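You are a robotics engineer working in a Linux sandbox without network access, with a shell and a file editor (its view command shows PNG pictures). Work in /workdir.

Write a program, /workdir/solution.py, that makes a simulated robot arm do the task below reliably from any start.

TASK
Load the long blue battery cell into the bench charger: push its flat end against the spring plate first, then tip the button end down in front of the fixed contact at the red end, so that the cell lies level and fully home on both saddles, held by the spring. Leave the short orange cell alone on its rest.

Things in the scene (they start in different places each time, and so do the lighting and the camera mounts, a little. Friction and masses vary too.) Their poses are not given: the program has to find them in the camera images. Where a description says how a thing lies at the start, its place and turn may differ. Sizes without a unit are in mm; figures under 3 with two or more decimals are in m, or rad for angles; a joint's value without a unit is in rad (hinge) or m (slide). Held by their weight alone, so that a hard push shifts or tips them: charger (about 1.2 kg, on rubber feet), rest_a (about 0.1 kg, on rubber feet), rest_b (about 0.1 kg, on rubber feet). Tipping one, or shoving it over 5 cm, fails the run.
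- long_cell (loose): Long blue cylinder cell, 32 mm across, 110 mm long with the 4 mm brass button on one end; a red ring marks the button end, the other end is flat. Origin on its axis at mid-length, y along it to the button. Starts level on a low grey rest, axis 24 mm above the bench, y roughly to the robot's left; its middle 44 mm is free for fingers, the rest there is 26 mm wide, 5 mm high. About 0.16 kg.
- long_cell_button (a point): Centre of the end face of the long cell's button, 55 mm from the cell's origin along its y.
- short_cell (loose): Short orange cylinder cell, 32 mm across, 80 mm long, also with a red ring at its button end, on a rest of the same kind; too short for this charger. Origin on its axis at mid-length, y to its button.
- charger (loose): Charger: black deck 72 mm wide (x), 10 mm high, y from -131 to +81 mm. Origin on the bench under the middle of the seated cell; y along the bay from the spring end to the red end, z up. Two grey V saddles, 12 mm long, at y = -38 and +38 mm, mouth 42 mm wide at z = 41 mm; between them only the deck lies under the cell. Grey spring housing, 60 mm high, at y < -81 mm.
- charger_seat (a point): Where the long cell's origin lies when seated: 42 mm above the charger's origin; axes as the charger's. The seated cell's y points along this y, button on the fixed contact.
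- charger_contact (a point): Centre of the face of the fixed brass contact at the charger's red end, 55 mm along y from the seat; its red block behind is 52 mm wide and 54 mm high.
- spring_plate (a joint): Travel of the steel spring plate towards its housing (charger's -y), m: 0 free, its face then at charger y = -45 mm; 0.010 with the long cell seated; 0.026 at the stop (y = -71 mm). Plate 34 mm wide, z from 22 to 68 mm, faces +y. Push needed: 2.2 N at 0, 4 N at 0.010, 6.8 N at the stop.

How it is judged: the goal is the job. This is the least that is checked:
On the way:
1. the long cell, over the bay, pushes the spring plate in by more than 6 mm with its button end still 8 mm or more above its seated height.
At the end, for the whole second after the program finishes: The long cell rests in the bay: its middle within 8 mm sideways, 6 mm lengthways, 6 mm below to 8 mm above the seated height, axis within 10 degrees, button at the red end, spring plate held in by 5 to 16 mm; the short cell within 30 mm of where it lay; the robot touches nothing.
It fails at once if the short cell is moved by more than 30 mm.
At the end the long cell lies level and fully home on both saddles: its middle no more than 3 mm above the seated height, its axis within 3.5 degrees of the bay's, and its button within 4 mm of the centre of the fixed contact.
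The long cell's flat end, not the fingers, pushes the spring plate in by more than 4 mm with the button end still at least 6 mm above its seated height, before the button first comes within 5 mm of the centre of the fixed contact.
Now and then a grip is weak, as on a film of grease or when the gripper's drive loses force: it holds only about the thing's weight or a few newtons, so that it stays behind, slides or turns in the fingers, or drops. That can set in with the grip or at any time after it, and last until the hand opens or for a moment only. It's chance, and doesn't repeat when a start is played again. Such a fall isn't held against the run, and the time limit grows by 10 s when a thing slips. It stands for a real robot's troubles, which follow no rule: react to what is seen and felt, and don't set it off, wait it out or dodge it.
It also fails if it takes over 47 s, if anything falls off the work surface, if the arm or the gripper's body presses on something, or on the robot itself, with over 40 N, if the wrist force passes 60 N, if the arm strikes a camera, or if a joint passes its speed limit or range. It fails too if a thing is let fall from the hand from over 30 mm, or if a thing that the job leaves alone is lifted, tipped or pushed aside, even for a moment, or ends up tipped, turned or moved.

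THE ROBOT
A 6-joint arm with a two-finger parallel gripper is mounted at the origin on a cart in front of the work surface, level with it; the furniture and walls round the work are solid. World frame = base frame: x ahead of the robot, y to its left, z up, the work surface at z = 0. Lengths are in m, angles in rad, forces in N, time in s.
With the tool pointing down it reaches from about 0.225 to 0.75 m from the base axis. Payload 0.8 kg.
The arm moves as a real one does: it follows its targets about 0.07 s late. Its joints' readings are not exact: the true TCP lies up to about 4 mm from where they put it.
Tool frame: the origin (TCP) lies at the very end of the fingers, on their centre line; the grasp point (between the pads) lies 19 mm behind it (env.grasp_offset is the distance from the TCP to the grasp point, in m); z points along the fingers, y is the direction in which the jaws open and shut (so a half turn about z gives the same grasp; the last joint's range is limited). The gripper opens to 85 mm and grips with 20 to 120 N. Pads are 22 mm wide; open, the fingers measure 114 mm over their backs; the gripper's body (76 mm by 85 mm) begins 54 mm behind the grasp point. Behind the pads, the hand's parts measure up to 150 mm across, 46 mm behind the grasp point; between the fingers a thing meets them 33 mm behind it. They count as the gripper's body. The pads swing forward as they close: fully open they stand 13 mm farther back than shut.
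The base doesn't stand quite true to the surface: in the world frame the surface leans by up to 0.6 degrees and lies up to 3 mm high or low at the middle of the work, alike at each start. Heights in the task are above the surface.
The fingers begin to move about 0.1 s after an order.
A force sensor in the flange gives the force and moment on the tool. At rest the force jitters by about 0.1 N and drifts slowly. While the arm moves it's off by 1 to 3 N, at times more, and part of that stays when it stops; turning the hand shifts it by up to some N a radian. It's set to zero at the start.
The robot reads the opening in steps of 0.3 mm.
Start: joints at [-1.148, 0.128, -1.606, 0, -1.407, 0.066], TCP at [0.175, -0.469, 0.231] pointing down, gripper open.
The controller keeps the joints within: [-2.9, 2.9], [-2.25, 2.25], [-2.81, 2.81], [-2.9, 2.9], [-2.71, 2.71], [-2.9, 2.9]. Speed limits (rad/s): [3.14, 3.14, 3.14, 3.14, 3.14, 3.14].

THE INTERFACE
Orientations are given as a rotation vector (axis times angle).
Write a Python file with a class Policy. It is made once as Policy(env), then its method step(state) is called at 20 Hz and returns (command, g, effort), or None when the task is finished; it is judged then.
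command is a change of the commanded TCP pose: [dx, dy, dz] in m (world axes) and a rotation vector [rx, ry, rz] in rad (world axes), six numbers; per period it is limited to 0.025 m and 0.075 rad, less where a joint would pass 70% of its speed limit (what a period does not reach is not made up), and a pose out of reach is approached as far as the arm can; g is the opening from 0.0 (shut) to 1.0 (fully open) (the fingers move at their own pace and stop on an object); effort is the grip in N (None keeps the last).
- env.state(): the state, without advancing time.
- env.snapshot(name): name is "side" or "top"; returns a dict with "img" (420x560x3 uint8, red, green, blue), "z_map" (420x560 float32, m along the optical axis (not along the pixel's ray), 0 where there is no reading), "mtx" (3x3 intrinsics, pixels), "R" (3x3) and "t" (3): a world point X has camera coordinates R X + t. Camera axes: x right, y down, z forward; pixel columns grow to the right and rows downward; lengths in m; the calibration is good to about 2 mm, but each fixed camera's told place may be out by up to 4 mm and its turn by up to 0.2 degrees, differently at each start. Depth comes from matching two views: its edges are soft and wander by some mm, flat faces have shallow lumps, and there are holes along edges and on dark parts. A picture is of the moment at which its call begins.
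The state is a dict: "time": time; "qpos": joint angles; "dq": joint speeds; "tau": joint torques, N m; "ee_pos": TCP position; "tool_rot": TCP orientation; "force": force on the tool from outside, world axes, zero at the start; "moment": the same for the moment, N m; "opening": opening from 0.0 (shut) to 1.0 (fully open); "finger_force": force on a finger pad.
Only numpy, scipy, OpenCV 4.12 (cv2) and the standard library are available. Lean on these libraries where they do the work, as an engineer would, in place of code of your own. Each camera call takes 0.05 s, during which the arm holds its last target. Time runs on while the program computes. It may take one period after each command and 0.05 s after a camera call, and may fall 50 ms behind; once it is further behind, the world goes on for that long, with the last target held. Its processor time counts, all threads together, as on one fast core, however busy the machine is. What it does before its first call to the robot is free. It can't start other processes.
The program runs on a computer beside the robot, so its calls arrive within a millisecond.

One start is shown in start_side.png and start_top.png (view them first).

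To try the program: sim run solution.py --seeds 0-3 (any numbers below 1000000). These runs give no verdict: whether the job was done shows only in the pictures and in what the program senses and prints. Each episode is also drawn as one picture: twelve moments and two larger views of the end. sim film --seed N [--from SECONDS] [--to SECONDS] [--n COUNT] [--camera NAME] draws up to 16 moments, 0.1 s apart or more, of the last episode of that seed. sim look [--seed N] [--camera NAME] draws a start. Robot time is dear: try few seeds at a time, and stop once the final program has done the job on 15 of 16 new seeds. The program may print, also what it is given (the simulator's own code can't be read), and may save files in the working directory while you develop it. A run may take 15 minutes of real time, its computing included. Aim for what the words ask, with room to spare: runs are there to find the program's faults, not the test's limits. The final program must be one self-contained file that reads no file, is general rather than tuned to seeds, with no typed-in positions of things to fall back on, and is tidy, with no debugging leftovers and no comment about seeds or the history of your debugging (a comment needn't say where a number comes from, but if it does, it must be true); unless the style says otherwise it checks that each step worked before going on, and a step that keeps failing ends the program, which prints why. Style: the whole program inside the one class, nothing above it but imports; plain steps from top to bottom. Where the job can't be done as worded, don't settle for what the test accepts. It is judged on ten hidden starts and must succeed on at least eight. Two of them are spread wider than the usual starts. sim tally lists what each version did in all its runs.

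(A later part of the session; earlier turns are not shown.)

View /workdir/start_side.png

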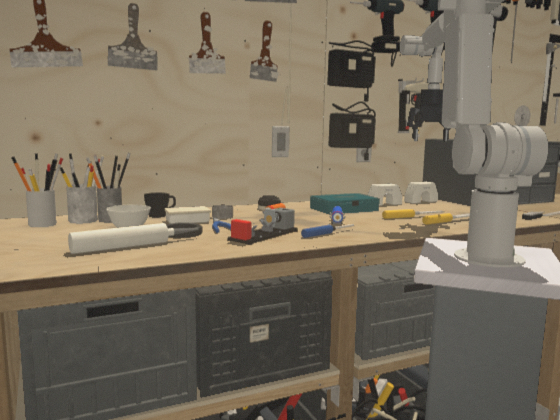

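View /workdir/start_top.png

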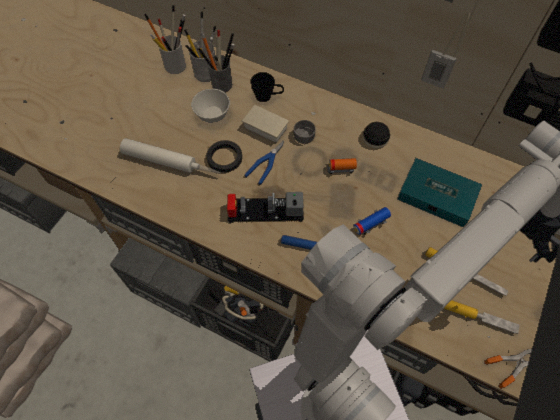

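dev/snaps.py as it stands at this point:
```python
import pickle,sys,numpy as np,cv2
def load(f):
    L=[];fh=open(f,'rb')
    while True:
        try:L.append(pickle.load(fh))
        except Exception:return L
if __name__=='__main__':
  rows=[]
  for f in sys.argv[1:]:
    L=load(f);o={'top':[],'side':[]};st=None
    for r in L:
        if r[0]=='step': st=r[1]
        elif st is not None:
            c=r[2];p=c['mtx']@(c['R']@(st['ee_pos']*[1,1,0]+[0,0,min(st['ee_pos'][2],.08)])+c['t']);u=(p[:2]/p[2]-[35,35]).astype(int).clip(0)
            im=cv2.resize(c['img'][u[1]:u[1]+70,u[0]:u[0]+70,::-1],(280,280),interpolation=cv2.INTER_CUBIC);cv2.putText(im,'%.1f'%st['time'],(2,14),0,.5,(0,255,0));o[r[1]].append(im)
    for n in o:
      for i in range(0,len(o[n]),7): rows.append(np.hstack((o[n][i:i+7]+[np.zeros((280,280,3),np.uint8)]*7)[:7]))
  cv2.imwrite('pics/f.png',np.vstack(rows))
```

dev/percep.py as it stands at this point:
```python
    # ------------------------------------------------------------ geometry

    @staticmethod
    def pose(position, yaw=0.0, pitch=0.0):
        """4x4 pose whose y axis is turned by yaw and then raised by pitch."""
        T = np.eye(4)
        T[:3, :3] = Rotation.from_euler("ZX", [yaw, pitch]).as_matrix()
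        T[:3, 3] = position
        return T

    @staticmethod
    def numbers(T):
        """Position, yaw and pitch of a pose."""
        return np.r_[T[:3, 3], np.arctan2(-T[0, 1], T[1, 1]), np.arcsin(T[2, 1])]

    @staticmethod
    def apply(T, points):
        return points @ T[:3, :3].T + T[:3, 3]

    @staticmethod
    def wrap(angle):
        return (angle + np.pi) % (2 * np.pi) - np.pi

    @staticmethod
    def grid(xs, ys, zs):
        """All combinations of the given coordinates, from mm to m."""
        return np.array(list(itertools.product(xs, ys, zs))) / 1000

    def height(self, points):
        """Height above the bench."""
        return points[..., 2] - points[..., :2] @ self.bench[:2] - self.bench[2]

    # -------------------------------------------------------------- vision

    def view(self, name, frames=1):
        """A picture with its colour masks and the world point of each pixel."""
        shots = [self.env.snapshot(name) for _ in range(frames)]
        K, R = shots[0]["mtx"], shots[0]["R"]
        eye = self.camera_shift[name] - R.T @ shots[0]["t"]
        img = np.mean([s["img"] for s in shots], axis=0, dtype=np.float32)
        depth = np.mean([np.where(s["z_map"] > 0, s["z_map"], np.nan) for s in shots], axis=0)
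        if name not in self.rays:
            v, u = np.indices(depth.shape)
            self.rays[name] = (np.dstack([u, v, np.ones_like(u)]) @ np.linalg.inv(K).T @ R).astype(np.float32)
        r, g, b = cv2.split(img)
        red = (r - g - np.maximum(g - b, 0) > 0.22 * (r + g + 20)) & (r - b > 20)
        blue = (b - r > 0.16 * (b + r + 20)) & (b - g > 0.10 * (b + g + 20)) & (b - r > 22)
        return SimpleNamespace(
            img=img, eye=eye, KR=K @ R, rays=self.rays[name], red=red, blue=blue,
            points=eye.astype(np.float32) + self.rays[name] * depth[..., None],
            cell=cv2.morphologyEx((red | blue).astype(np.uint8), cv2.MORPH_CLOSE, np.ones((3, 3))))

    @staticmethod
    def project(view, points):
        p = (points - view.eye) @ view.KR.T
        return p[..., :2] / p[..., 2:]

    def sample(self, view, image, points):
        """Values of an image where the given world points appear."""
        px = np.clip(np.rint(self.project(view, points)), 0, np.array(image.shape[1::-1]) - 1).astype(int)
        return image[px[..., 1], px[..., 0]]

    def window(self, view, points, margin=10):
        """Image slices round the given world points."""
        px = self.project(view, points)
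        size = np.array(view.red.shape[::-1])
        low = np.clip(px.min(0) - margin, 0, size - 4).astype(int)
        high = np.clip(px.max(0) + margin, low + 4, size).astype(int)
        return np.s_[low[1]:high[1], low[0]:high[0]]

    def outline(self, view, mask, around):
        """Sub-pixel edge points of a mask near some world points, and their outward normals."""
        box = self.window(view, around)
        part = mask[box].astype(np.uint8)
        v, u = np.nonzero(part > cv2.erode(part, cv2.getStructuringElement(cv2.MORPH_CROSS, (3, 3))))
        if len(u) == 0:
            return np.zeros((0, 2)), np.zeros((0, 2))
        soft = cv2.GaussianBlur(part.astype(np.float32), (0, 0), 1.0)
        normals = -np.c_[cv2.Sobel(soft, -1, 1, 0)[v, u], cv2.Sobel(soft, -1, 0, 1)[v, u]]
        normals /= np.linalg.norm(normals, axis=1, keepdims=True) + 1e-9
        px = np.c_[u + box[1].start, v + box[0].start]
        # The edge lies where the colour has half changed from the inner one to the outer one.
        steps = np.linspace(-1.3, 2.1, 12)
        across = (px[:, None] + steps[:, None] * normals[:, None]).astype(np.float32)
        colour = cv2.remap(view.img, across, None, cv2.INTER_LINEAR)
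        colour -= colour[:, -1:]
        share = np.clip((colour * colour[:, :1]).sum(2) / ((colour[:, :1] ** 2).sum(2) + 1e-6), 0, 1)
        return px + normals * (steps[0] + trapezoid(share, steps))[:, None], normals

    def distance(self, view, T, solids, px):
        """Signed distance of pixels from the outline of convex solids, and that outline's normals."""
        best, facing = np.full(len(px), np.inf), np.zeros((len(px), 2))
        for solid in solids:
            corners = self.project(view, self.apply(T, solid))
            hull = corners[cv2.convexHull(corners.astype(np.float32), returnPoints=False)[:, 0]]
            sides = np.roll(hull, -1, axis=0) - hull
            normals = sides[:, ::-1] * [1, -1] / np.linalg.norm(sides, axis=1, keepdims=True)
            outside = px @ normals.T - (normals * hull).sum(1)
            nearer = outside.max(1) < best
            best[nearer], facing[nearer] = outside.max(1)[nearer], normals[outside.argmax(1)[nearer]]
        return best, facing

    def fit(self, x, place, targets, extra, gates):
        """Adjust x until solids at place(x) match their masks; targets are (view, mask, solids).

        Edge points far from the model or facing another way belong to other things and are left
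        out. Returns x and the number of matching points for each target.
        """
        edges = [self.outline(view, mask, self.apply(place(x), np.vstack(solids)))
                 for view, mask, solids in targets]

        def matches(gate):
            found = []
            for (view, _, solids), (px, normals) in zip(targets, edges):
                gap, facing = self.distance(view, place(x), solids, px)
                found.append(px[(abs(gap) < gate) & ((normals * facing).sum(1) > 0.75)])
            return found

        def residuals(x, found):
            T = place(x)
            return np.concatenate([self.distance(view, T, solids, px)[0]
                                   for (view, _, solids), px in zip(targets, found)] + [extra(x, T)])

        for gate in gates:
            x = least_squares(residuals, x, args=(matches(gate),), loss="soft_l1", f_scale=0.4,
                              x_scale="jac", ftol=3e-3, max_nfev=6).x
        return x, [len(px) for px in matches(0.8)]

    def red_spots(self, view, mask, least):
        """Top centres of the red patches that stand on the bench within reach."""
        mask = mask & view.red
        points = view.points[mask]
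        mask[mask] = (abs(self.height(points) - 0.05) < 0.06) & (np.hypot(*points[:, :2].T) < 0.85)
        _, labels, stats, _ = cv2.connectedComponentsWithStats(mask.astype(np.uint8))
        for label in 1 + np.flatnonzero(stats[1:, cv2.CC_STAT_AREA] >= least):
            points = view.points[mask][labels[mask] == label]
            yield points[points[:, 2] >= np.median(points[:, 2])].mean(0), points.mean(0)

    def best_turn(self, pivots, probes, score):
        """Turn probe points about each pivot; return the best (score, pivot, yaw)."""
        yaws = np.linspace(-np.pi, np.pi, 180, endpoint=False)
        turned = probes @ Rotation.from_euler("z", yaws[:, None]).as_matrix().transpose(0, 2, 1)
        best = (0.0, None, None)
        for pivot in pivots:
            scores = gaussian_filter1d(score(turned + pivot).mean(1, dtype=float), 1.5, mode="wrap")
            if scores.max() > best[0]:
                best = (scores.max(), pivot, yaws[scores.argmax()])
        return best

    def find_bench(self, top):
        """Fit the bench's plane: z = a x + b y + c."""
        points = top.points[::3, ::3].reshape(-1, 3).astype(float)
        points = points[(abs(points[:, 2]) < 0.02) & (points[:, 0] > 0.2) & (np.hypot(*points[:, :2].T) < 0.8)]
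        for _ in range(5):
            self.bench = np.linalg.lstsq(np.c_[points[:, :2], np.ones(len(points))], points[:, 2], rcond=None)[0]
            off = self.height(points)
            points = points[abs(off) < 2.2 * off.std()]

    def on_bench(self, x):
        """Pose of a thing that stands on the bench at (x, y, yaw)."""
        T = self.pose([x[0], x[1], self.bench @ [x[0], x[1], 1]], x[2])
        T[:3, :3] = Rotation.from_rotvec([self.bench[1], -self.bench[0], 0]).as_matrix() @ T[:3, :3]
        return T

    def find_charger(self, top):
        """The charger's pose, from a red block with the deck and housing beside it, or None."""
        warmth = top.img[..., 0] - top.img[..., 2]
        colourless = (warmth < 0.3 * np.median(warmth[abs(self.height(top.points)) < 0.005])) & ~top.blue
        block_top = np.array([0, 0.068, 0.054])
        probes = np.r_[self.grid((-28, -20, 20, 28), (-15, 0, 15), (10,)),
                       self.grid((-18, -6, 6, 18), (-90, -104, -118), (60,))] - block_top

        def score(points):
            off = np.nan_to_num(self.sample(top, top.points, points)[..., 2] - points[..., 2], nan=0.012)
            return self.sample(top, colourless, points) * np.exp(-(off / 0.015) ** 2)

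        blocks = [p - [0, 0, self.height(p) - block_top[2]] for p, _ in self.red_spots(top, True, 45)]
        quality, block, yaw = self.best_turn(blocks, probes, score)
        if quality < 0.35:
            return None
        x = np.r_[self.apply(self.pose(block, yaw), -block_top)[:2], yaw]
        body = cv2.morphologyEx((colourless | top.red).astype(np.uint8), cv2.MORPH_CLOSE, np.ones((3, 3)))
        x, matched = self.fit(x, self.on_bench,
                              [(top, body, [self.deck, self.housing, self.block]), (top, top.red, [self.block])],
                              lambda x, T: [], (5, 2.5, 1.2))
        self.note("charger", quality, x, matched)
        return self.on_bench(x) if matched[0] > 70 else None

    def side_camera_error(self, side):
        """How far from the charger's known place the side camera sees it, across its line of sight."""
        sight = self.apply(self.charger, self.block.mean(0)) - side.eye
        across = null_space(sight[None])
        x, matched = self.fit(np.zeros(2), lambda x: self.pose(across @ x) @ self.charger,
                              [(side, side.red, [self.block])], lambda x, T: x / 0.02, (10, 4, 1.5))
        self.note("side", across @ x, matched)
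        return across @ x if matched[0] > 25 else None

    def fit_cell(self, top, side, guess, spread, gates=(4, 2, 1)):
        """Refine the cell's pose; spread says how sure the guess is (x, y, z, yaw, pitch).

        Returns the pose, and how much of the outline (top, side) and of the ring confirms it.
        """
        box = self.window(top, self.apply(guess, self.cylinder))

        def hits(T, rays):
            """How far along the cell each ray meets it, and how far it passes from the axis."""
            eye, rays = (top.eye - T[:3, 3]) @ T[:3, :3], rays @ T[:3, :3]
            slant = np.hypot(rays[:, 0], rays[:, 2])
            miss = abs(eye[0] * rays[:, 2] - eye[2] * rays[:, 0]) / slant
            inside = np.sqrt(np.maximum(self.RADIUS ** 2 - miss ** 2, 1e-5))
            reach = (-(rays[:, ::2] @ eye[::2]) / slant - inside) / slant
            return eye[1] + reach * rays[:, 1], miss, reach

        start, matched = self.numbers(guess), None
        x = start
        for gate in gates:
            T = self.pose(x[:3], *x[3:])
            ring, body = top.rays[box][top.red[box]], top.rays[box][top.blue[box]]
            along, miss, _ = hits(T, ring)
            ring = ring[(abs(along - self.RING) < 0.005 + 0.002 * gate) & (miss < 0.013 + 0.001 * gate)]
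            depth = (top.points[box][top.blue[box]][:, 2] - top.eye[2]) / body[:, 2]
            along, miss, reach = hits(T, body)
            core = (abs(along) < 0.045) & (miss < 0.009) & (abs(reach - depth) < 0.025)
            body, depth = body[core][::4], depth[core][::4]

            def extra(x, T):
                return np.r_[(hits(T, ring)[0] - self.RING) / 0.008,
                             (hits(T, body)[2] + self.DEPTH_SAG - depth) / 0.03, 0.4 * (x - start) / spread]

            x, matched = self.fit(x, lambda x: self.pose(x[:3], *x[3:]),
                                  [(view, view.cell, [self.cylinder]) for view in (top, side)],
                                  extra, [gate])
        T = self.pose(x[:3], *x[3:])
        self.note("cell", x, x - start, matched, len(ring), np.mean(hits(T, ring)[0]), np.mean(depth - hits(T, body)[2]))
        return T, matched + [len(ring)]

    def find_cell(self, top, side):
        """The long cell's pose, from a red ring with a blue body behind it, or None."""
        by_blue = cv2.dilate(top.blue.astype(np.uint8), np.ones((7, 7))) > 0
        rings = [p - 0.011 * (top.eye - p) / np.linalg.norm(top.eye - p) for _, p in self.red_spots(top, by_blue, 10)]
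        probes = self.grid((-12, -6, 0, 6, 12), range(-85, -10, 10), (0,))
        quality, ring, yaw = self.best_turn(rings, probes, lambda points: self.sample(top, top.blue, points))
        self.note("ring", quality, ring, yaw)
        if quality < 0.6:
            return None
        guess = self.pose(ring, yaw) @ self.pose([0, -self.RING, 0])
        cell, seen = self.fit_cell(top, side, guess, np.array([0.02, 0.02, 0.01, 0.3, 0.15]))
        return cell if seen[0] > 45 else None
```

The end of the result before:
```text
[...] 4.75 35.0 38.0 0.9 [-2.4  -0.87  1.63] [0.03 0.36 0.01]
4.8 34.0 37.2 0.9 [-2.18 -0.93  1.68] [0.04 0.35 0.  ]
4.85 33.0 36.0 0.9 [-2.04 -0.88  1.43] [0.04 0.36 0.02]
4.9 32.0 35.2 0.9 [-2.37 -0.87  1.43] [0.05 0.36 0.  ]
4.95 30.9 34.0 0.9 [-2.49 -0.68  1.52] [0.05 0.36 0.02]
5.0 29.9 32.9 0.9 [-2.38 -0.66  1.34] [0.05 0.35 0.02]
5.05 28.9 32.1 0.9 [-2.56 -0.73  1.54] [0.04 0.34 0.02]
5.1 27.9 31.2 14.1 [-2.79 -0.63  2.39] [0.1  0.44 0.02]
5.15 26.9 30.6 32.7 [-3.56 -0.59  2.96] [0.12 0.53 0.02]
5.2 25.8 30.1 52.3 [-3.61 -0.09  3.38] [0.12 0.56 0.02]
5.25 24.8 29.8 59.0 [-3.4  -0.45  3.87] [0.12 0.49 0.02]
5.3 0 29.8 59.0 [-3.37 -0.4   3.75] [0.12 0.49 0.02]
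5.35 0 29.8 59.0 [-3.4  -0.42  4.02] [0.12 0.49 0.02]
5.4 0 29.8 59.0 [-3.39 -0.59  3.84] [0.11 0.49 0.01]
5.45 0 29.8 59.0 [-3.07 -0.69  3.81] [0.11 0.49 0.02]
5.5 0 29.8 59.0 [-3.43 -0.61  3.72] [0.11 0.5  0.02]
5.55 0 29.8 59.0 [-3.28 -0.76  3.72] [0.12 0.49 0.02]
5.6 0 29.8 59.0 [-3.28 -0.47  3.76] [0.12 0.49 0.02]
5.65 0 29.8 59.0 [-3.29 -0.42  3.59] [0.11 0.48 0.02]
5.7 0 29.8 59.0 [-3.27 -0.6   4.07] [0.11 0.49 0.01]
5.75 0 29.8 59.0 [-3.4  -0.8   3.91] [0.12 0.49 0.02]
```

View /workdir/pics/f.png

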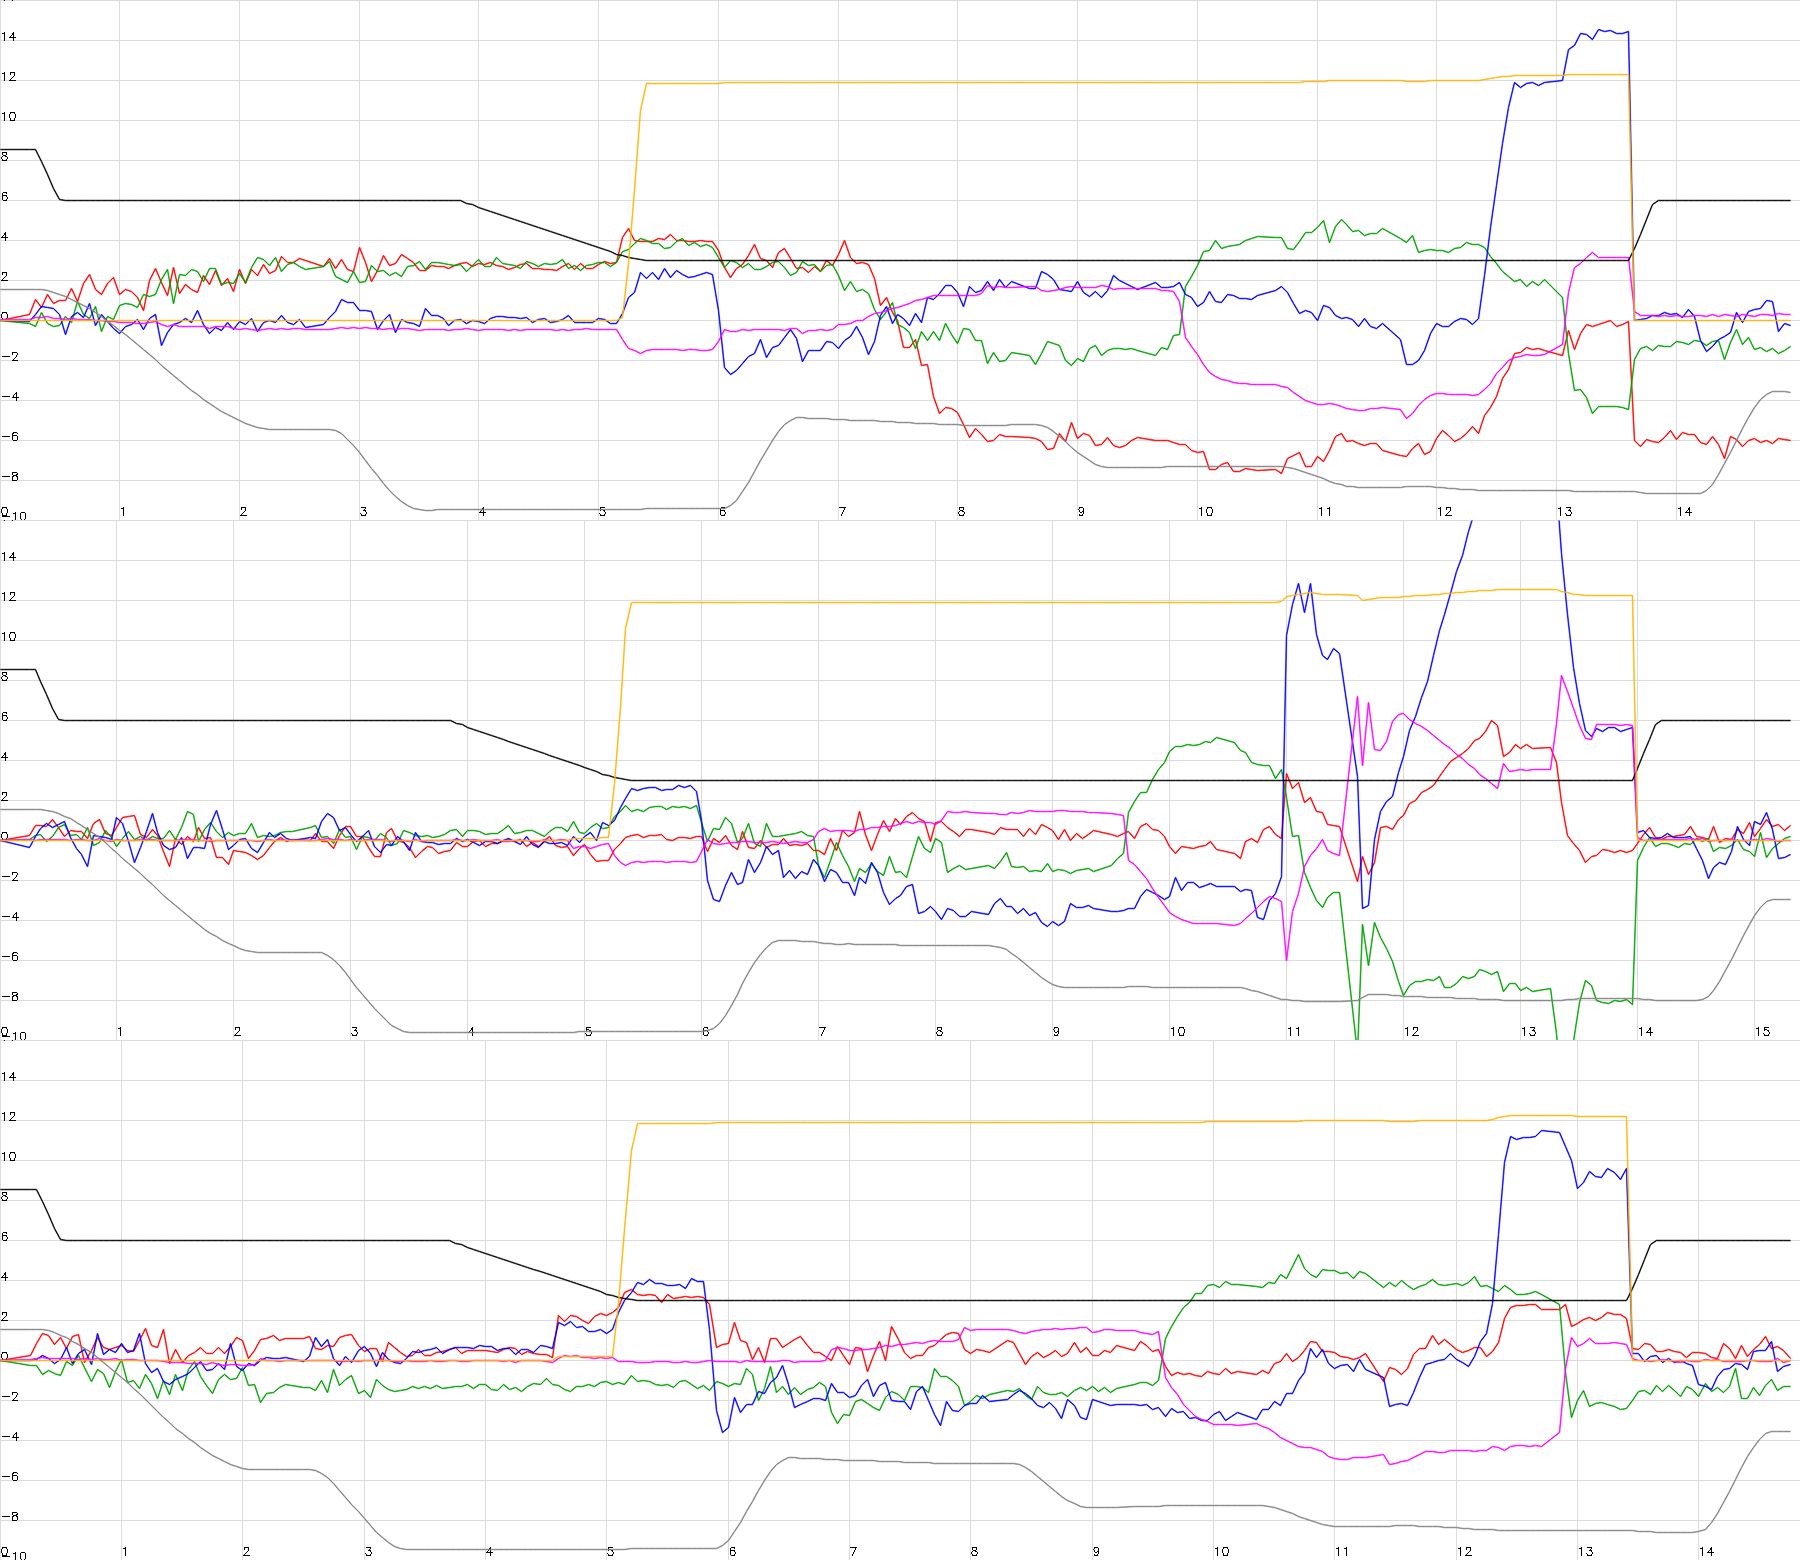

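```bash
cd /workdir; cat > solution.py <<'E'
import itertools
from types import SimpleNamespace

import cv2
import numpy as np
from scipy.integrate import trapezoid
from scipy.linalg import inv, null_space
from scipy.ndimage import gaussian_filter1d
from scipy.optimize import least_squares
from scipy.spatial.transform import Rotation


class Policy:
    """Loads the long cell into the charger, flat end against the spring first.

    The steps are generators that yield one command per period. Poses are 4x4 matrices. Things are
    placed as the top camera sees them; self.offset leads from the arm's own readings to that frame.
    """

    class Failed(Exception):
        """A step did not work."""

    PERIOD = 0.05
    TRIES = 4
    FULL_OPENING = 0.085
    WORK_OPENING = 0.056
    FIRM, LIGHT = 60.0, 20.0    # grips, N
    FLANGE_LEVER = 0.18         # from the force sensor to the pads

    RADIUS = 0.016
    HALF_LENGTH = 0.055
    RING = 0.042                # middle of the red ring along the cell

    PLATE = -0.045              # y of the free plate's face in the charger
    SEAT = 0.042                # height of the seated cell's axis
    TILT = 0.33                 # the button end is raised by this while the spring is pushed
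    PUSH = 0.017                # plate travel that lets the button pass the contact
    ENTRY = SEAT + 0.007        # height of the flat end's centre during the push
    LEAN = 0.29                 # pitch of a cell that lies on the rear saddle and the red block

    def __init__(self, env):
        self.env = env
        self.deck = self.grid((-36, 36), (-131, 81), (4, 10))
        self.housing = self.grid((-25.5, 25.5), (-126, -81), (10, 60))
        self.block = self.grid((-26, 26), (58, 78), (10, 54))
        self.body = self.cylinder(self.RADIUS, -0.055, 0.051)
        self.open_ended_body = self.cylinder(self.RADIUS, -0.055, 0.080)
        self.button = self.cylinder(0.006, 0.051, 0.055)
        self.rays = {}
        self.bench = self.charger = self.side_shift = None
        self.offset = np.zeros(3)
        self.grip = None        # the cell's pose in the tool frame
        self.state = self.target = self.home = None
        self.opening, self.effort = self.FULL_OPENING, self.FIRM
        self.job = self.run()

    def step(self, state):
        self.state = state
        try:
            return next(self.job, None)
        except self.Failed as why:
            print(f"Stopped: {why}.")
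            return None

    # ------------------------------------------------------------- the job

    def run(self):
        self.target = self.home = self.hand()
        cell = yield from self.survey()
        for _ in range(self.TRIES):
            try:
                yield from self.pick(cell)
                yield from self.carry()
                yield from self.push_spring()
                yield from self.tip_down()
                yield from self.press_home()
                problem = None
            except self.Failed as why:
                problem = why
                print(f"{self.state['time']:.1f} s: {problem}.")
                yield from self.lay_down()
            yield from self.let_go()
            cell = yield from self.survey()
            if self.seated(cell):
                print("The long cell is home in the charger.")
                return
            if problem is None:
                problem = "the cell is not seated"
                print(f"{self.state['time']:.1f} s: {problem}.")
        raise self.Failed(f"{problem}, after {self.TRIES} tries")

    def survey(self):
        """Find the charger and the cell at rest, moving the arm aside if it hides them."""
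        for stretch in (0.0, 0.13, 0.13, -0.05):
            if self.grip is not None or stretch:
                outward = self.home[:3, 3] * [1, 1, 0] / np.hypot(*self.home[:2, 3])
                yield from self.travel(self.pose(stretch * outward) @ self.home, 0.48)
            top = self.view("top", 2)
            if self.bench is None:
                self.find_bench(top)
            if not self.find_charger(top):
                problem = "the charger cannot be found"
                continue
            cell = self.find_cell()
            problem = "the long cell cannot be found"
            if cell is not None:
                yield from self.wait(0.1)
                again = self.find_cell()
                if again is not None and np.linalg.norm(again[:3, 3] - cell[:3, 3]) < 0.003:
                    return again
                problem = "the long cell does not lie still"
        raise self.Failed(problem)

    def pick(self, cell):
        """Take the cell by its middle, the jaws across it."""
        x = self.numbers(cell)
        cell = self.pose(x[:3], x[3], x[4] if abs(x[4]) > 0.07 else 0.0)
        if self.grip is None:
            # Until the hand has been seen, the bench's own height is the best guide to the offset.
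            self.offset[2] = 0.6 * (x[2] - self.height(x[:3]))
        depth = np.clip(self.height(x[:3]) - 0.005, 0.010, 0.015)
        upright = self.pose(x[:3], x[3], np.clip(x[4], -0.4, 0.4) if abs(x[4]) > 0.07 else 0.0)
        grasps = [upright @ np.array([[0, s, 0, 0], [s, 0, 0, 0], [0, 0, -1, -depth], [0, 0, 0, 1]])
                  for s in (-1, 1)]
        grasp = self.pose(-self.offset) @ min(grasps, key=lambda T: max(
            0.9 * abs(self.twist(T)), abs(self.twist(self.charger @ inv(upright) @ T))))
        self.grip = inv(grasp) @ self.pose(-self.offset) @ cell
        self.opening, self.effort = self.WORK_OPENING, self.FIRM
        above = grasp @ self.pose([0, 0, -max(0.05, 0.09 - grasp[2, 3])])
        yield from self.travel(above, 0.45)

        zero = yield from self.settled_force()
        if (yield from self.move(grasp, 0.08, lambda: self.state["force"][2] - zero[2] > 6)):
            yield from self.move(self.hand() @ self.pose([0, 0, -0.002]), 0.05)
        yield from self.wait(0.15)
        if np.linalg.norm(self.hand()[:3, 3] - grasp[:3, 3]) > 0.008:
            raise self.Failed("the fingers cannot get down beside the cell")

        # Close slowly; if one pad touches first, centre the hand instead of shoving the cell.
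        moment = self.state["moment"]
        while self.state["finger_force"] < 0.2 and self.opening > 0.026:
            self.opening -= 0.001
            yield from self.wait(self.PERIOD)
        slack = self.gap() / 2 - self.RADIUS
        if slack > 0.0007:
            self.opening = self.gap() + 0.002
            jaws = self.target[:3, 1]
            shift = jaws * slack * np.sign(self.side_force(moment) @ jaws)
            self.offset -= shift
            yield from self.move(self.pose(shift) @ self.target, 0.05)
        self.opening = 0.0
        yield from self.wait(0.45)
        self.grip[2, 3] += (inv(self.hand()) @ grasp)[2, 3]
        if not 0.027 < self.gap() < 0.036:
            raise self.Failed("the fingers did not close on the cell")
        if self.state["finger_force"] < self.FIRM / 2:
            raise self.Failed("the grip is weak")

    def carry(self):
        """Bring the cell over the bay, tilted, and see where it really is."""
        self.airborne = True
        lift = max(0.105 - self.height(self.held()[:3, 3]), 0.03)
        yield from self.move(self.pose([0, 0, lift]) @ self.target, 0.15, self.empty)
        self.check_grip()
        yield from self.travel(self.hand_for(-0.040, 0.095, self.TILT), 0.3, self.empty)
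        self.check_grip()
        self.offset += self.check_held(along=0.012, down=0.006, turn=0.09)

    def push_spring(self):
        """Lower the flat end in front of the plate, find the plate by touch and push it in."""
        touch = self.PLATE + self.RADIUS * np.sin(self.TILT)
        forward = self.charger[:3, 1]
        yield from self.move(self.hand_for(touch + 0.009, 0.078, self.TILT), 0.1, self.empty)
        zero = self.state["force"]
        blocked = yield from self.move(self.hand_for(touch + 0.009, self.ENTRY, self.TILT), 0.08,
                                       lambda: self.empty() or self.state["force"][2] - zero[2] > 6)
        self.check_grip()
        if blocked:
            raise self.Failed("the cell met something on its way into the bay")

        zero = yield from self.settled_force()
        moment = self.state["moment"]
        touched = yield from self.move(self.hand_for(touch - 0.009, self.ENTRY, self.TILT), 0.02,
                                       lambda: self.side_force(moment) @ forward > 1.0)
        self.check_grip()
        if not touched:
            raise self.Failed("the spring plate was not felt")
        flat_end = self.apply(inv(self.charger) @ self.held(), np.array([0, -self.HALF_LENGTH, 0]))
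        self.offset += forward * (touch - 0.0005 - flat_end[1])

        yield from self.move(self.hand_for(touch - self.PUSH, self.ENTRY, self.TILT), 0.04,
                             lambda: (self.state["force"] - zero) @ forward > 8.5)
        spring = ((yield from self.settled_force()) - zero) @ forward
        self.check_grip()
        self.check_held(along=0.004, down=0.004, turn=0.09)
        if not 3.5 < spring < 7.5:
            raise self.Failed(f"the spring pushes back with {spring:.1f} N")

    def tip_down(self):
        """With the spring held in, lower the button end in front of the contact."""
        pushed, zero = self.target, self.state["force"]
        blocked = yield from self.move(self.hand_for(self.PLATE - self.PUSH, self.SEAT + 0.005, 0.0), 0.04,
                                       lambda: self.empty() or self.state["force"][2] - zero[2] > 8)
        self.check_grip()
        if blocked:
            yield from self.move(pushed, 0.06)
            raise self.Failed("the button end did not pass the contact")

    def press_home(self):
        """Ease the button up to the contact and press the cell on to both saddles."""
        y = -self.HALF_LENGTH - 0.002
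        yield from self.move(self.hand_for(y, self.SEAT + 0.004, 0.0), 0.03)
        self.effort = self.LIGHT    # lets the cell settle level between the pads
        zero = yield from self.settled_force()
        yield from self.move(self.hand_for(y, self.SEAT - 0.007, 0.0), 0.012,
                             lambda: self.state["force"][2] - zero[2] > 8)
        yield from self.wait(0.15)
        self.airborne = False

    def lay_down(self):
        """Lay a badly held cell on the rear saddle and the red block, to take it afresh."""
        if not self.airborne or self.empty():
            return
        yield from self.wait(0.2)
        seen = self.look_at_held()
        if seen is not None:
            self.grip = inv(self.pose(self.offset) @ self.hand()) @ seen
        y = self.PLATE + self.RADIUS * np.sin(self.LEAN) - 0.001
        yield from self.move(self.hand_for(y, self.SEAT + 0.010, self.LEAN), 0.08, self.empty)
        self.effort = self.LIGHT
        zero = yield from self.settled_force()
        yield from self.move(self.hand_for(y, self.SEAT - 0.008, self.LEAN), 0.02,
                             lambda: self.empty() or self.state["force"][2] - zero[2] > 5)

    def let_go(self):
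        """Open the hand and rise clear."""
        self.airborne = False
        if not self.empty():
            self.opening = self.WORK_OPENING
            yield from self.wait(0.4)
        if self.target[2, 3] < 0.11:
            rise = -self.target[:3, 2] * (0.12 - self.target[2, 3])
            yield from self.move(self.pose(rise) @ self.target, 0.2)
        self.opening = self.WORK_OPENING

    # -------------------------------------------------------------- checks

    def gap(self):
        return self.state["opening"] * self.FULL_OPENING

    def empty(self):
        return self.gap() < 0.022

    def check_grip(self):
        if self.empty():
            raise self.Failed("the cell slipped out of the fingers")
        if self.state["finger_force"] < self.FIRM / 3:
            raise self.Failed("the grip has gone weak")

    def check_held(self, along, down, turn):
        """Check by eye that the cell has not moved in the hand; return its small displacement."""
        expected, seen = self.held(), self.look_at_held()
        if seen is None:
            raise self.Failed("the cell cannot be seen in the hand")
        moved = self.numbers(inv(expected) @ seen)
        if abs(moved[1]) > along or abs(moved[2]) > down or abs(moved[4]) > turn:
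            raise self.Failed("the cell has slid or turned in the fingers")
        return seen[:3, 3] - expected[:3, 3]

    def seated(self, cell):
        x = self.numbers(inv(self.charger) @ cell)
        return (abs(x[0]) < 0.004 and abs(x[1]) < 0.004 and abs(x[2] - self.SEAT) < 0.003
                and abs(x[3]) < 0.06 and abs(x[4]) < 0.06)

    # -------------------------------------------------------------- motion

    def hand(self):
        T = self.pose(self.state["ee_pos"])
        T[:3, :3] = Rotation.from_rotvec(self.state["tool_rot"]).as_matrix()
        return T

    def held(self):
        """Where the cell in the hand should be."""
        return self.pose(self.offset) @ self.hand() @ self.grip

    def hand_for(self, y, z, pitch):
        """The hand pose that puts the centre of the cell's flat end at (0, y, z) in the charger."""
        cell = self.charger @ self.pose([0, y, z], 0.0, pitch) @ self.pose([0, self.HALF_LENGTH, 0])
        return self.pose(-self.offset) @ cell @ inv(self.grip)

    def twist(self, T):
        """Roughly the last joint's angle at a hand pose."""
        return (np.arctan2(T[1, 3], T[0, 3]) - np.arctan2(-T[0, 1], T[1, 1]) + np.pi) % (2 * np.pi) - np.pi

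    def side_force(self, moment_before):
        """Added force across the fingers, from the moment, which is the steadier reading."""
        return np.cross(self.state["moment"] - moment_before, self.target[:3, 2]) / self.FLANGE_LEVER

    def command(self, T):
        turn = Rotation.from_matrix(T[:3, :3] @ self.target[:3, :3].T).as_rotvec()
        change = np.r_[T[:3, 3] - self.target[:3, 3], turn]
        self.target = T
        return change, self.opening / self.FULL_OPENING, self.effort

    def wait(self, seconds):
        for _ in range(round(seconds / self.PERIOD)):
            yield self.command(self.target)

    def settled_force(self):
        yield from self.wait(0.1)
        readings = []
        for _ in range(3):
            yield from self.wait(self.PERIOD)
            readings.append(self.state["force"])
        return np.mean(readings, axis=0)

    def move(self, goal, speed, stop=lambda: False):
        """Move straight to a pose, turning the way the last joint can; True if stop() cut it short."""
        start = self.target
        shift = goal[:3, 3] - start[:3, 3]
        spin = np.diff([np.arctan2(T[1, 3], T[0, 3]) - self.twist(T) for T in (start, goal)])[0]
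        tip = Rotation.from_matrix((self.pose(0, -spin) @ goal)[:3, :3] @ start[:3, :3].T).as_rotvec()
        cruise = max(np.linalg.norm(shift) / speed, np.hypot(spin, np.linalg.norm(tip)) / min(1.3, 12 * speed))
        ramp = np.hanning(5 + round(16 * speed))
        rates = np.convolve(np.ones(int(cruise / self.PERIOD) + 1), ramp[1:-1])
        for s in np.cumsum(rates) / rates.sum():
            T = self.pose(start[:3, 3] + s * shift, s * spin)
            T[:3, :3] = T[:3, :3] @ Rotation.from_rotvec(s * tip).as_matrix() @ start[:3, :3]
            yield self.command(T)
            if stop():
                return True
        return False

    def travel(self, goal, speed, stop=lambda: False):
        """A long move through free space, making up what the controller's limits held back."""
        for _ in range(2):
            stopped = yield from self.move(goal, speed, stop)
            yield from self.wait(0.2)
            miss = inv(self.hand()) @ self.target
            if np.linalg.norm(miss[:3, 3]) < 0.003 and Rotation.from_matrix(miss[:3, :3]).magnitude() < 0.015:
                return
            self.target = self.hand()
            if stopped:
                return

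    # ------------------------------------------------------ finding things

    def find_bench(self, top):
        """Fit the bench's plane: z = a x + b y + c."""
        points = top.points[::3, ::3].reshape(-1, 3).astype(float)
        points = points[(abs(points[:, 2]) < 0.02) & (points[:, 0] > 0.2) & (np.hypot(*points[:, :2].T) < 0.8)]
        for _ in range(5):
            self.bench = np.linalg.lstsq(np.c_[points[:, :2], np.ones(len(points))], points[:, 2], rcond=None)[0]
            off = self.height(points)
            points = points[abs(off) < 2.2 * off.std()]

    def find_charger(self, top):
        """Find a red block with the deck and the housing beside it. True once the charger is known."""
        warmth = top.img[..., 0] - top.img[..., 2]
        not_wood = warmth < 0.3 * np.median(warmth[abs(self.height(top.points)) < 0.005])
        block_top = np.array([0, 0.068, 0.054])
        probes = np.r_[self.grid((-28, -20, 20, 28), (-15, 0, 15), (10,)),
                       self.grid((-18, -6, 6, 18), (-90, -104, -118), (60,))] - block_top

        def score(points):
            off = np.nan_to_num(self.sample(top, top.points, points)[..., 2] - points[..., 2], nan=0.012)
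            return self.sample(top, not_wood, points) * np.exp(-(off / 0.015) ** 2)

        blocks = [p - [0, 0, self.height(p) - block_top[2]] for p in self.spots(top, top.red, 45)]
        quality, block, yaw = self.best_turn(blocks, probes, score)
        if quality > 0.35:
            shape = [(top, self.closed(not_wood | top.red), [self.deck, self.housing, self.block]),
                     (top, top.red, [self.block])]
            x = np.r_[self.apply(self.pose(block, yaw), -block_top)[:2], yaw]
            for gate in (5, 2.5, 1.2):
                x, matched = self.fit(x, self.on_bench, shape, lambda x, T: [], gate)
            if matched[0] > 100:
                self.charger = self.on_bench(x)
        if self.charger is not None and self.side_shift is None:
            self.align_side_camera()
        return self.side_shift is not None

    def align_side_camera(self):
        """Shift the side camera across its line of sight until it agrees about the red block."""
        side = self.view("side", 2)
        across = null_space([self.apply(self.charger, self.block.mean(0)) - side.eye])
        x = np.zeros(2)
        for gate in (10, 4, 1.5):
            x, matched = self.fit(x, lambda x: self.pose(across @ x) @ self.charger,
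                                  [(side, side.red, [self.block])], lambda x, T: x / 0.02, gate)
        if matched[0] > 25:
            self.side_shift = -across @ x

    def cell_views(self):
        """Both cameras' pictures, with masks of the cell's red ring and of the whole cell."""
        views = self.view("top"), self.view("side")
        for view in views:
            block = np.zeros(view.red.shape, np.uint8)
            corners = np.rint(self.project(view, self.apply(self.charger, self.block))).astype(np.int32)
            cv2.fillConvexPoly(block, cv2.convexHull(corners), 1)
            view.ring = (view.red & (cv2.dilate(view.blue.astype(np.uint8), np.ones((7, 7))) > 0)
                         & (cv2.dilate(block, np.ones((3, 3))) == 0))
            view.cell = self.closed(view.blue | view.ring)
        return views

    def find_cell(self):
        """The pose of the lying cell, from a red ring with a blue body behind it, or None."""
        top, side = self.cell_views()
        probes = self.grid((-12, -6, 0, 6, 12), range(-85, -10, 10), (0,))
        rings = [p + 0.01 * (p - top.eye) / np.linalg.norm(p - top.eye) for p in self.spots(top, top.ring, 10)]
        quality, ring, yaw = self.best_turn(rings, probes, lambda points: self.sample(top, top.blue, points))
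        if quality < 0.6:
            return None

        # Depth along the cell's back gives its height and pitch roughly.
        back = self.apply(self.pose(ring, yaw), self.grid((-5, 0, 5), range(-82, -9, 3), (0,)))
        back = self.sample(top, top.points, back)[self.sample(top, top.blue, back)].astype(float)
        back = back[np.isfinite(back[:, 2])]
        if len(back) < 25:
            return None
        back += 0.012 * (ring - top.eye) / np.linalg.norm(ring - top.eye)
        axis, middle = cv2.fitLine(back.astype(np.float32), cv2.DIST_L1, 0, 1e-4, 1e-3).reshape(2, 3).astype(float)
        axis *= np.sign(axis @ (ring - middle))
        middle += axis * (axis @ (ring - middle) - self.RING)
        guess = np.r_[middle, np.arctan2(-axis[0], axis[1]), np.arcsin(axis[2])]
        x, matched = self.fit_cell(top, side, guess, guess, (0.01, 0.01, 0.004, 0.2, 0.07))
        return self.cell_pose(x) if matched[0] > 35 else None

    def look_at_held(self):
        """The pose of the cell in the hand, or None."""
        top, side = self.cell_views()
        expected = self.numbers(self.held())
        spread = np.array([0.008, 0.008, 0.008, 0.005, 0.08])

        # First just enclose the blue that is near the hand: this follows a cell that has moved far.
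        blue = []
        for view in (top, side):
            points = view.points[view.blue]
            near = (np.linalg.norm(points - expected[:3], axis=1) < 0.08) & (self.height(points) > 0.035)
            blue.append(np.argwhere(view.blue)[near][::3, ::-1])
        ring = top.rays[top.ring & (np.linalg.norm(top.points - expected[:3], axis=2) < 0.09)]

        def residuals(x):
            T = self.cell_pose(x)
            outside = [np.maximum(self.distance(view, T, [self.body], px)[0] + 0.5, 0)
                       for view, px in zip((top, side), blue)]
            return np.r_[self.soften(np.concatenate(outside)), self.ring_error(top, T, ring), (x - expected) / spread]

        x = least_squares(residuals, expected, x_scale=spread, ftol=3e-3, max_nfev=12).x
        x, matched = self.fit_cell(top, side, x, expected, spread)
        return self.cell_pose(x) if sum(matched) > 25 else None

    def fit_cell(self, top, side, x, expected, spread):
        """Fit (x, y, z, yaw, pitch) to the cell's outline in both pictures and to its ring."""
        # From above the button end's own edge is too faint, so the ring stands in for it.
        shape = [(top, top.cell, [self.open_ended_body]), (side, side.cell, [self.body]),
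                 (side, side.brass, [self.button])]
        for gate in (3, 1.8, 1):
            along, miss = self.meet_cell(top, self.cell_pose(x), top.rays[top.ring])
            ring = top.rays[top.ring][(abs(along - self.RING) < 0.007 + 0.002 * gate) & (miss < self.RADIUS)]
            x, matched = self.fit(x, self.cell_pose, shape,
                                  lambda x, T: np.r_[self.ring_error(top, T, ring), (x - expected) / spread], gate)
        return x, matched

    def meet_cell(self, view, T, rays):
        """How far along the cell each ray meets its surface, and how far from its axis it passes."""
        eye, rays = self.apply(inv(T), view.eye), rays @ T[:3, :3]
        rays = rays / np.hypot(rays[:, :1], rays[:, 2:])
        miss = abs(eye[0] * rays[:, 2] - eye[2] * rays[:, 0])
        reach = -rays[:, ::2] @ eye[::2] - np.sqrt(np.maximum(self.RADIUS ** 2 - miss ** 2, 1e-5))
        return eye[1] + reach * rays[:, 1], miss

    def ring_error(self, view, T, rays):
        """Mismatch of the ring along the cell, weighted by how much of the ring is seen."""
        return np.sum(self.meet_cell(view, T, rays)[0] - self.RING) / 0.015

    # --------------------------------------------------------- image tools

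    def view(self, name, frames=1):
        """A picture with its colour masks and the world point of each pixel."""
        shots = [self.env.snapshot(name) for _ in range(frames)]
        K, R = shots[0]["mtx"], shots[0]["R"]
        eye = -R.T @ shots[0]["t"]
        if name == "side" and self.side_shift is not None:
            eye += self.side_shift
        img = np.mean([s["img"] for s in shots], axis=0, dtype=np.float32)
        depth = np.mean([np.where(s["z_map"] > 0, s["z_map"], np.nan) for s in shots], axis=0)
        if name not in self.rays:
            v, u = np.indices(depth.shape)
            self.rays[name] = (np.dstack([u, v, np.ones_like(u)]) @ inv(K).T @ R).astype(np.float32)
        r, g, b = cv2.split(img)
        red = (r - g - np.maximum(g - b, 0) > 0.22 * (r + g + 20)) & (r - b > 20)
        return SimpleNamespace(
            img=img, eye=eye, KR=K @ R, rays=self.rays[name],
            points=eye.astype(np.float32) + self.rays[name] * depth[..., None],
            red=red, brass=(r - b > 0.26 * (r + b + 20)) & (g - b > r - g),
            blue=(b - r > 0.16 * (b + r + 20)) & (b - g > 0.10 * (b + g + 20)) & (b - r > 22))

    @staticmethod
    def closed(mask):
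        return cv2.morphologyEx(mask.astype(np.uint8), cv2.MORPH_CLOSE, np.ones((3, 3)))

    @staticmethod
    def project(view, points):
        p = (points - view.eye) @ view.KR.T
        return p[..., :2] / p[..., 2:]

    def sample(self, view, image, points):
        """Values of an image where the given world points appear."""
        px = np.clip(np.rint(self.project(view, points)), 0, np.array(image.shape[1::-1]) - 1).astype(int)
        return image[px[..., 1], px[..., 0]]

    def spots(self, view, mask, least):
        """Centres of the mask's patches that are low over the bench and within reach."""
        mask = mask.copy()
        points = view.points[mask]
        mask[mask] = (abs(self.height(points) - 0.05) < 0.06) & (np.hypot(*points[:, :2].T) < 0.85)
        _, labels, stats, _ = cv2.connectedComponentsWithStats(mask.astype(np.uint8))
        points, labels = view.points[mask], labels[mask]
        return [points[labels == n].mean(0) for n in 1 + np.flatnonzero(stats[1:, cv2.CC_STAT_AREA] >= least)]

    @staticmethod
    def best_turn(pivots, probes, score):
        """Turn probe points about each pivot; return the best (score, pivot, yaw)."""
        yaws = np.linspace(-np.pi, np.pi, 180, endpoint=False)
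        turned = probes @ Rotation.from_euler("z", yaws[:, None]).as_matrix().transpose(0, 2, 1)
        best = (0.0, None, None)
        for pivot in pivots:
            scores = gaussian_filter1d(score(turned + pivot).mean(1, dtype=float), 1.5, mode="wrap")
            if scores.max() > best[0]:
                best = (scores.max(), pivot, yaws[scores.argmax()])
        return best

    def outline(self, view, mask, around):
        """Sub-pixel edge points of a mask near some world points, and their outward normals."""
        corners, size = self.project(view, around), np.array(mask.shape[::-1])
        low = np.clip(corners.min(0) - 10, 0, size - 4).astype(int)
        high = np.clip(corners.max(0) + 10, low + 4, size).astype(int)
        part = mask[low[1]:high[1], low[0]:high[0]].astype(np.uint8)
        v, u = np.nonzero(part > cv2.erode(part, cv2.getStructuringElement(cv2.MORPH_CROSS, (3, 3))))
        if len(u) == 0:
            return np.zeros((0, 2)), np.zeros((0, 2))
        soft = cv2.GaussianBlur(part.astype(np.float32), (0, 0), 1.0)
        normals = -np.c_[cv2.Sobel(soft, -1, 1, 0)[v, u], cv2.Sobel(soft, -1, 0, 1)[v, u]]
        normals /= np.linalg.norm(normals, axis=1, keepdims=True) + 1e-9
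        px = np.c_[u, v] + low

        # The edge lies where the colour has changed halfway from the inner to the outer one.
        steps = np.linspace(-1.3, 2.1, 12)
        across = (px[:, None] + steps[:, None] * normals[:, None]).astype(np.float32)
        colour = cv2.remap(view.img, across, None, cv2.INTER_LINEAR)
        colour = colour - colour[:, -1:]
        share = np.clip((colour * colour[:, :1]).sum(2) / ((colour[:, :1] ** 2).sum(2) + 1e-6), 0, 1)
        return px + normals * (steps[0] + trapezoid(share, steps))[:, None], normals

    def distance(self, view, T, solids, px):
        """Signed distance of pixels from the outline of convex solids, and that outline's normals."""
        best, facing = np.full(len(px), np.inf), np.zeros((len(px), 2))
        for solid in solids:
            corners = self.project(view, self.apply(T, solid))
            hull = corners[cv2.convexHull(corners.astype(np.float32), returnPoints=False)[:, 0]]
            sides = np.roll(hull, -1, axis=0) - hull
            normals = sides[:, ::-1] * [1, -1] / np.linalg.norm(sides, axis=1, keepdims=True)
            outside = px @ normals.T - (normals * hull).sum(1)
            nearer = outside.max(1) < best
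            best[nearer], facing[nearer] = outside.max(1)[nearer], normals[outside.argmax(1)[nearer]]
        return best, facing

    @staticmethod
    def soften(pixels):
        """Residuals in which stray points count for less."""
        return pixels / (1 + (pixels / 0.4) ** 2) ** 0.25

    def fit(self, x, place, shape, extra, gate):
        """Adjust x until solids at place(x) match their masks; shape lists (view, mask, solids).

        Edge points over gate pixels from the model, or facing another way, belong to other things
        and are left out. Returns x and the number of points used for each entry of shape.
        """
        edges, T = [], place(x)
        for view, mask, solids in shape:
            px, normals = self.outline(view, mask, self.apply(T, np.vstack(solids)))
            gap, facing = self.distance(view, T, solids, px)
            edges.append(px[(abs(gap) < gate) & ((normals * facing).sum(1) > 0.75)])

        def residuals(x):
            T = place(x)
            gaps = [self.distance(view, T, solids, px)[0] for (view, _, solids), px in zip(shape, edges)]
            return np.r_[self.soften(np.concatenate(gaps)), extra(x, T), 0.0]

        return least_squares(residuals, x, x_scale="jac", ftol=3e-3, max_nfev=6).x, [len(px) for px in edges]

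    # ------------------------------------------------------------ geometry

    @staticmethod
    def pose(position, yaw=0.0, pitch=0.0):
        """The pose whose y axis is turned by yaw and then raised by pitch."""
        T = np.eye(4)
        T[:3, :3] = Rotation.from_euler("ZX", [yaw, pitch]).as_matrix()
        T[:3, 3] = position
        return T

    def cell_pose(self, x):
        return self.pose(x[:3], x[3], x[4])

    @staticmethod
    def numbers(T):
        """Position, yaw and pitch of a pose."""
        return np.r_[T[:3, 3], np.arctan2(-T[0, 1], T[1, 1]), np.arcsin(T[2, 1])]

    def on_bench(self, x):
        """The pose of a thing that stands on the bench at (x, y, yaw)."""
        T = self.pose([x[0], x[1], self.bench @ [x[0], x[1], 1]], x[2])
        T[:3, :3] = Rotation.from_rotvec([self.bench[1], -self.bench[0], 0]).as_matrix() @ T[:3, :3]
        return T

    def height(self, points):
        """Height above the bench."""
        return points[..., 2] - points[..., :2] @ self.bench[:2] - self.bench[2]

    @staticmethod
    def apply(T, points):
        return points @ T[:3, :3].T + T[:3, 3]

    @staticmethod
    def grid(xs, ys, zs):
        """All combinations of the given coordinates, from mm to m."""
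        return np.array(list(itertools.product(xs, ys, zs))) / 1000

    @staticmethod
    def cylinder(radius, *ends):
        """Points round the end faces of a cylinder along y."""
        turn = np.linspace(0, 2 * np.pi, 32, endpoint=False)
        return np.array([[radius * np.cos(a), y, radius * np.sin(a)] for y in ends for a in turn])
E
sed -i 's/^        self.grip = None        # the cell.s pose in the tool frame/&\n        self.airborne = False   # whether only the hand holds the cell up/' solution.py
grep -n "twist" solution.py | head -3
cat > dev/t2.py <<'E'
# offline replay of exp1 snapshots through the in-hand look
import sys,glob,time,numpy as np,cv2
sys.path.insert(0,'/workdir')
from solution import Policy
from snaps import load
np.set_printoptions(suppress=True,linewidth=200,precision=1)
class Env:
    def snapshot(s,n): return s.c[n]
for f in sorted(glob.glob('data/r16497*')):
    L=load(f);e=Env();p=Policy(e);e.c={'top':L[0][2],'side':L[2][2]}
    top=p.view('top');p.find_bench(top);print(f,p.find_charger(top),p.numbers(p.charger)*1e3,p.side_shift*1e3);c=p.find_cell();print(p.numbers(c)*1e3,p.height(c[:3,3])*1e3)
    g=np.eye(4);g[:3,:3]=[[0,-1,0],[-1,0,0],[0,0,-1]];g[2,3]=-.014;G=np.linalg.inv(g);k=0
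    for r in L[4:]:
        if r[0]=='step':p.state=r[1]
        else:
            e.c[r[1]]=r[2]
            if r[1]=='side':
                k+=1
                if 1<k<7:
                    p.grip=G;H=p.held();t=time.process_time();s=p.look_at_held();t=time.process_time()-t
                    out=[]
                    for d in (p.pose([0,.02,0]),p.pose([0,-.015,.008]),p.pose(0,0,.45),p.pose([0,.008,0],0,-.45)):
                        p.grip=G@d;q=p.look_at_held();out.append(None if q is None else (p.numbers(np.linalg.inv(s)@q)*1e3)[[1,2,4]])
                    print(k,(p.numbers(s)-p.numbers(H))*1e3,round(t,2),*out)
                if k==7: 
                    c=p.find_cell();print('final',c if c is None else p.numbers(np.linalg.inv(p.charger)@c)*1e3)
E
export OMP_NUM_THREADS=1 OPENBLAS_NUM_THREADS=1; python3 dev/t2.py
```

```text
127:            0.9 * abs(self.twist(T)), abs(self.twist(self.charger @ inv(upright) @ T))))
292:    def twist(self, T):
322:        spin = np.diff([np.arctan2(T[1, 3], T[0, 3]) - self.twist(T) for T in (start, goal)])[0]
data/r16497_1120.pkl True [ 616.1  131.     0.9 -290.3    1.8] [-0.4 -2.8 10.6]
[ 549.6 -112.6   26.1  716.1   24.4] 25.706803071841406
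2 [ 3.   2.   1.9  0.2 16.3] 0.17 [0.1 0.  0.9] [-0.   0.  -0.6] [ 0.3  0.  14.5] [-0.2 -0.  -9.3]
3 [ 3.1  1.2  1.5  0.7 14.7] 0.14 [0.3 0.  0.1] [-0.2  0.  -0.1] [ 0.  -0.  12.4] [ -0.1   0.1 -14.1]
4 [ 3.3  2.1  1.8  0.6 17.6] 0.13 [0.1 0.1 2.5] [-0.   0.1  0.3] [ 0.2  0.1 18.3] [ -0.3  -0.  -16.6]
5 [ 2.8  0.7  0.5  0.1 15.8] 0.13 [ 0.1 -0.   0.7] [-0.   0.1 -0.2] [  2.6   0.4 246.4] [  -0.4   -0.5 -129. ]
6 [ 2.7  0.7  0.8 -0.3  3.3] 0.22 [ 0.1 -0.   1.2] [-0.   0.1 -1.1] [  1.7   7.7 268.6] [  -0.3   -0.2 -153.8]
final [ -13.7   -5.3   67.1 -973.3 -959.9]
data/r16497_1121.pkl True [496.9 -48.2  -0.5 267.3   5.2] [-2.2 -0.9  0.5]
[ 638.9 -274.3   24.1  352.    16.7] 26.200943201897815
2 [-1.9 -1.6 -2.9  0.5 -7.4] 0.2 [ 2.2  1.3 32.4] [-0.3 -0.1 -5.4] [ 14.4  -0.4 374.5] [  -5.9   10.7 -418.9]
3 [ -1.9  -2.3  -0.8   0.2 -41. ] 0.19 [ 1.8  1.5 22.9] [-0.4 -0.2 -6.1] None [  -5.1   10.  -380.6]
4 [ -1.4  -1.6  -2.7   0.8 -15.3] 0.15 [0.6 0.3 8.5] [-0.3 -0.1 -5.6] [ 12.7  -0.5 330.2] [  -5.1   10.7 -398.9]
5 [-1.  -2.6 -2.1  0.1 98.7] 0.16 [0.2 0.1 3.5] [  -0.7    6.5 -123.9] [  7.6  -3.4 279.2] None
6 [ -0.8  -3.1  -2.7   0.6 107.7] 0.12 [0.5 0.5 9.1] [  -0.3    7.7 -128.9] [  6.6  -4.1 262.1] [  -3.3   14.6 -484.8]
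final None
data/r16497_1123.pkl True [ 544.8  110.8    1.  -244.2    2.7] [-1.7 -3.   8.4]
[ 526.7 -154.2   23.8 -186.9   14.2] 23.626614149614138
2 [4.4 3.2 1.6 1.  9.8] 0.2 [0.1 0.  1.9] [-0.   0.  -0.8] [ 0.4  0.1 18.3] [ -0.3  -0.1 -15.3]
3 [4.7 2.5 0.8 1.6 7.3] 0.13 [0.4 0.  1. ] [-0.4 -0.  -1.7] [ 0.1  0.  19.5] [  0.    0.2 -22.9]
4 [4.7 3.3 1.2 1.  7.4] 0.13 [0.1 0.  1.2] [-0.1 -0.  -1.5] [ 0.4  0.  21. ] [ -0.4   0.1 -22.7]
5 [ 5.4  1.4 -0.3  0.6  6. ] 0.14 [ 0.1 -0.   1.5] [-0.1  0.2 -6.2] [  4.1   1.2 317.3] [   0.2   -0.9 -374.3]
6 [ 5.2  2.  -0.5  0.2  9.7] 0.28 [0.1 0.2 8.4] [-0.1  0.  -2. ] [  5.5   3.6 383.3] [  -0.3   -0.9 -337.1]
final [  1.7   2.2  41.9  -4.3 -14.5]
```

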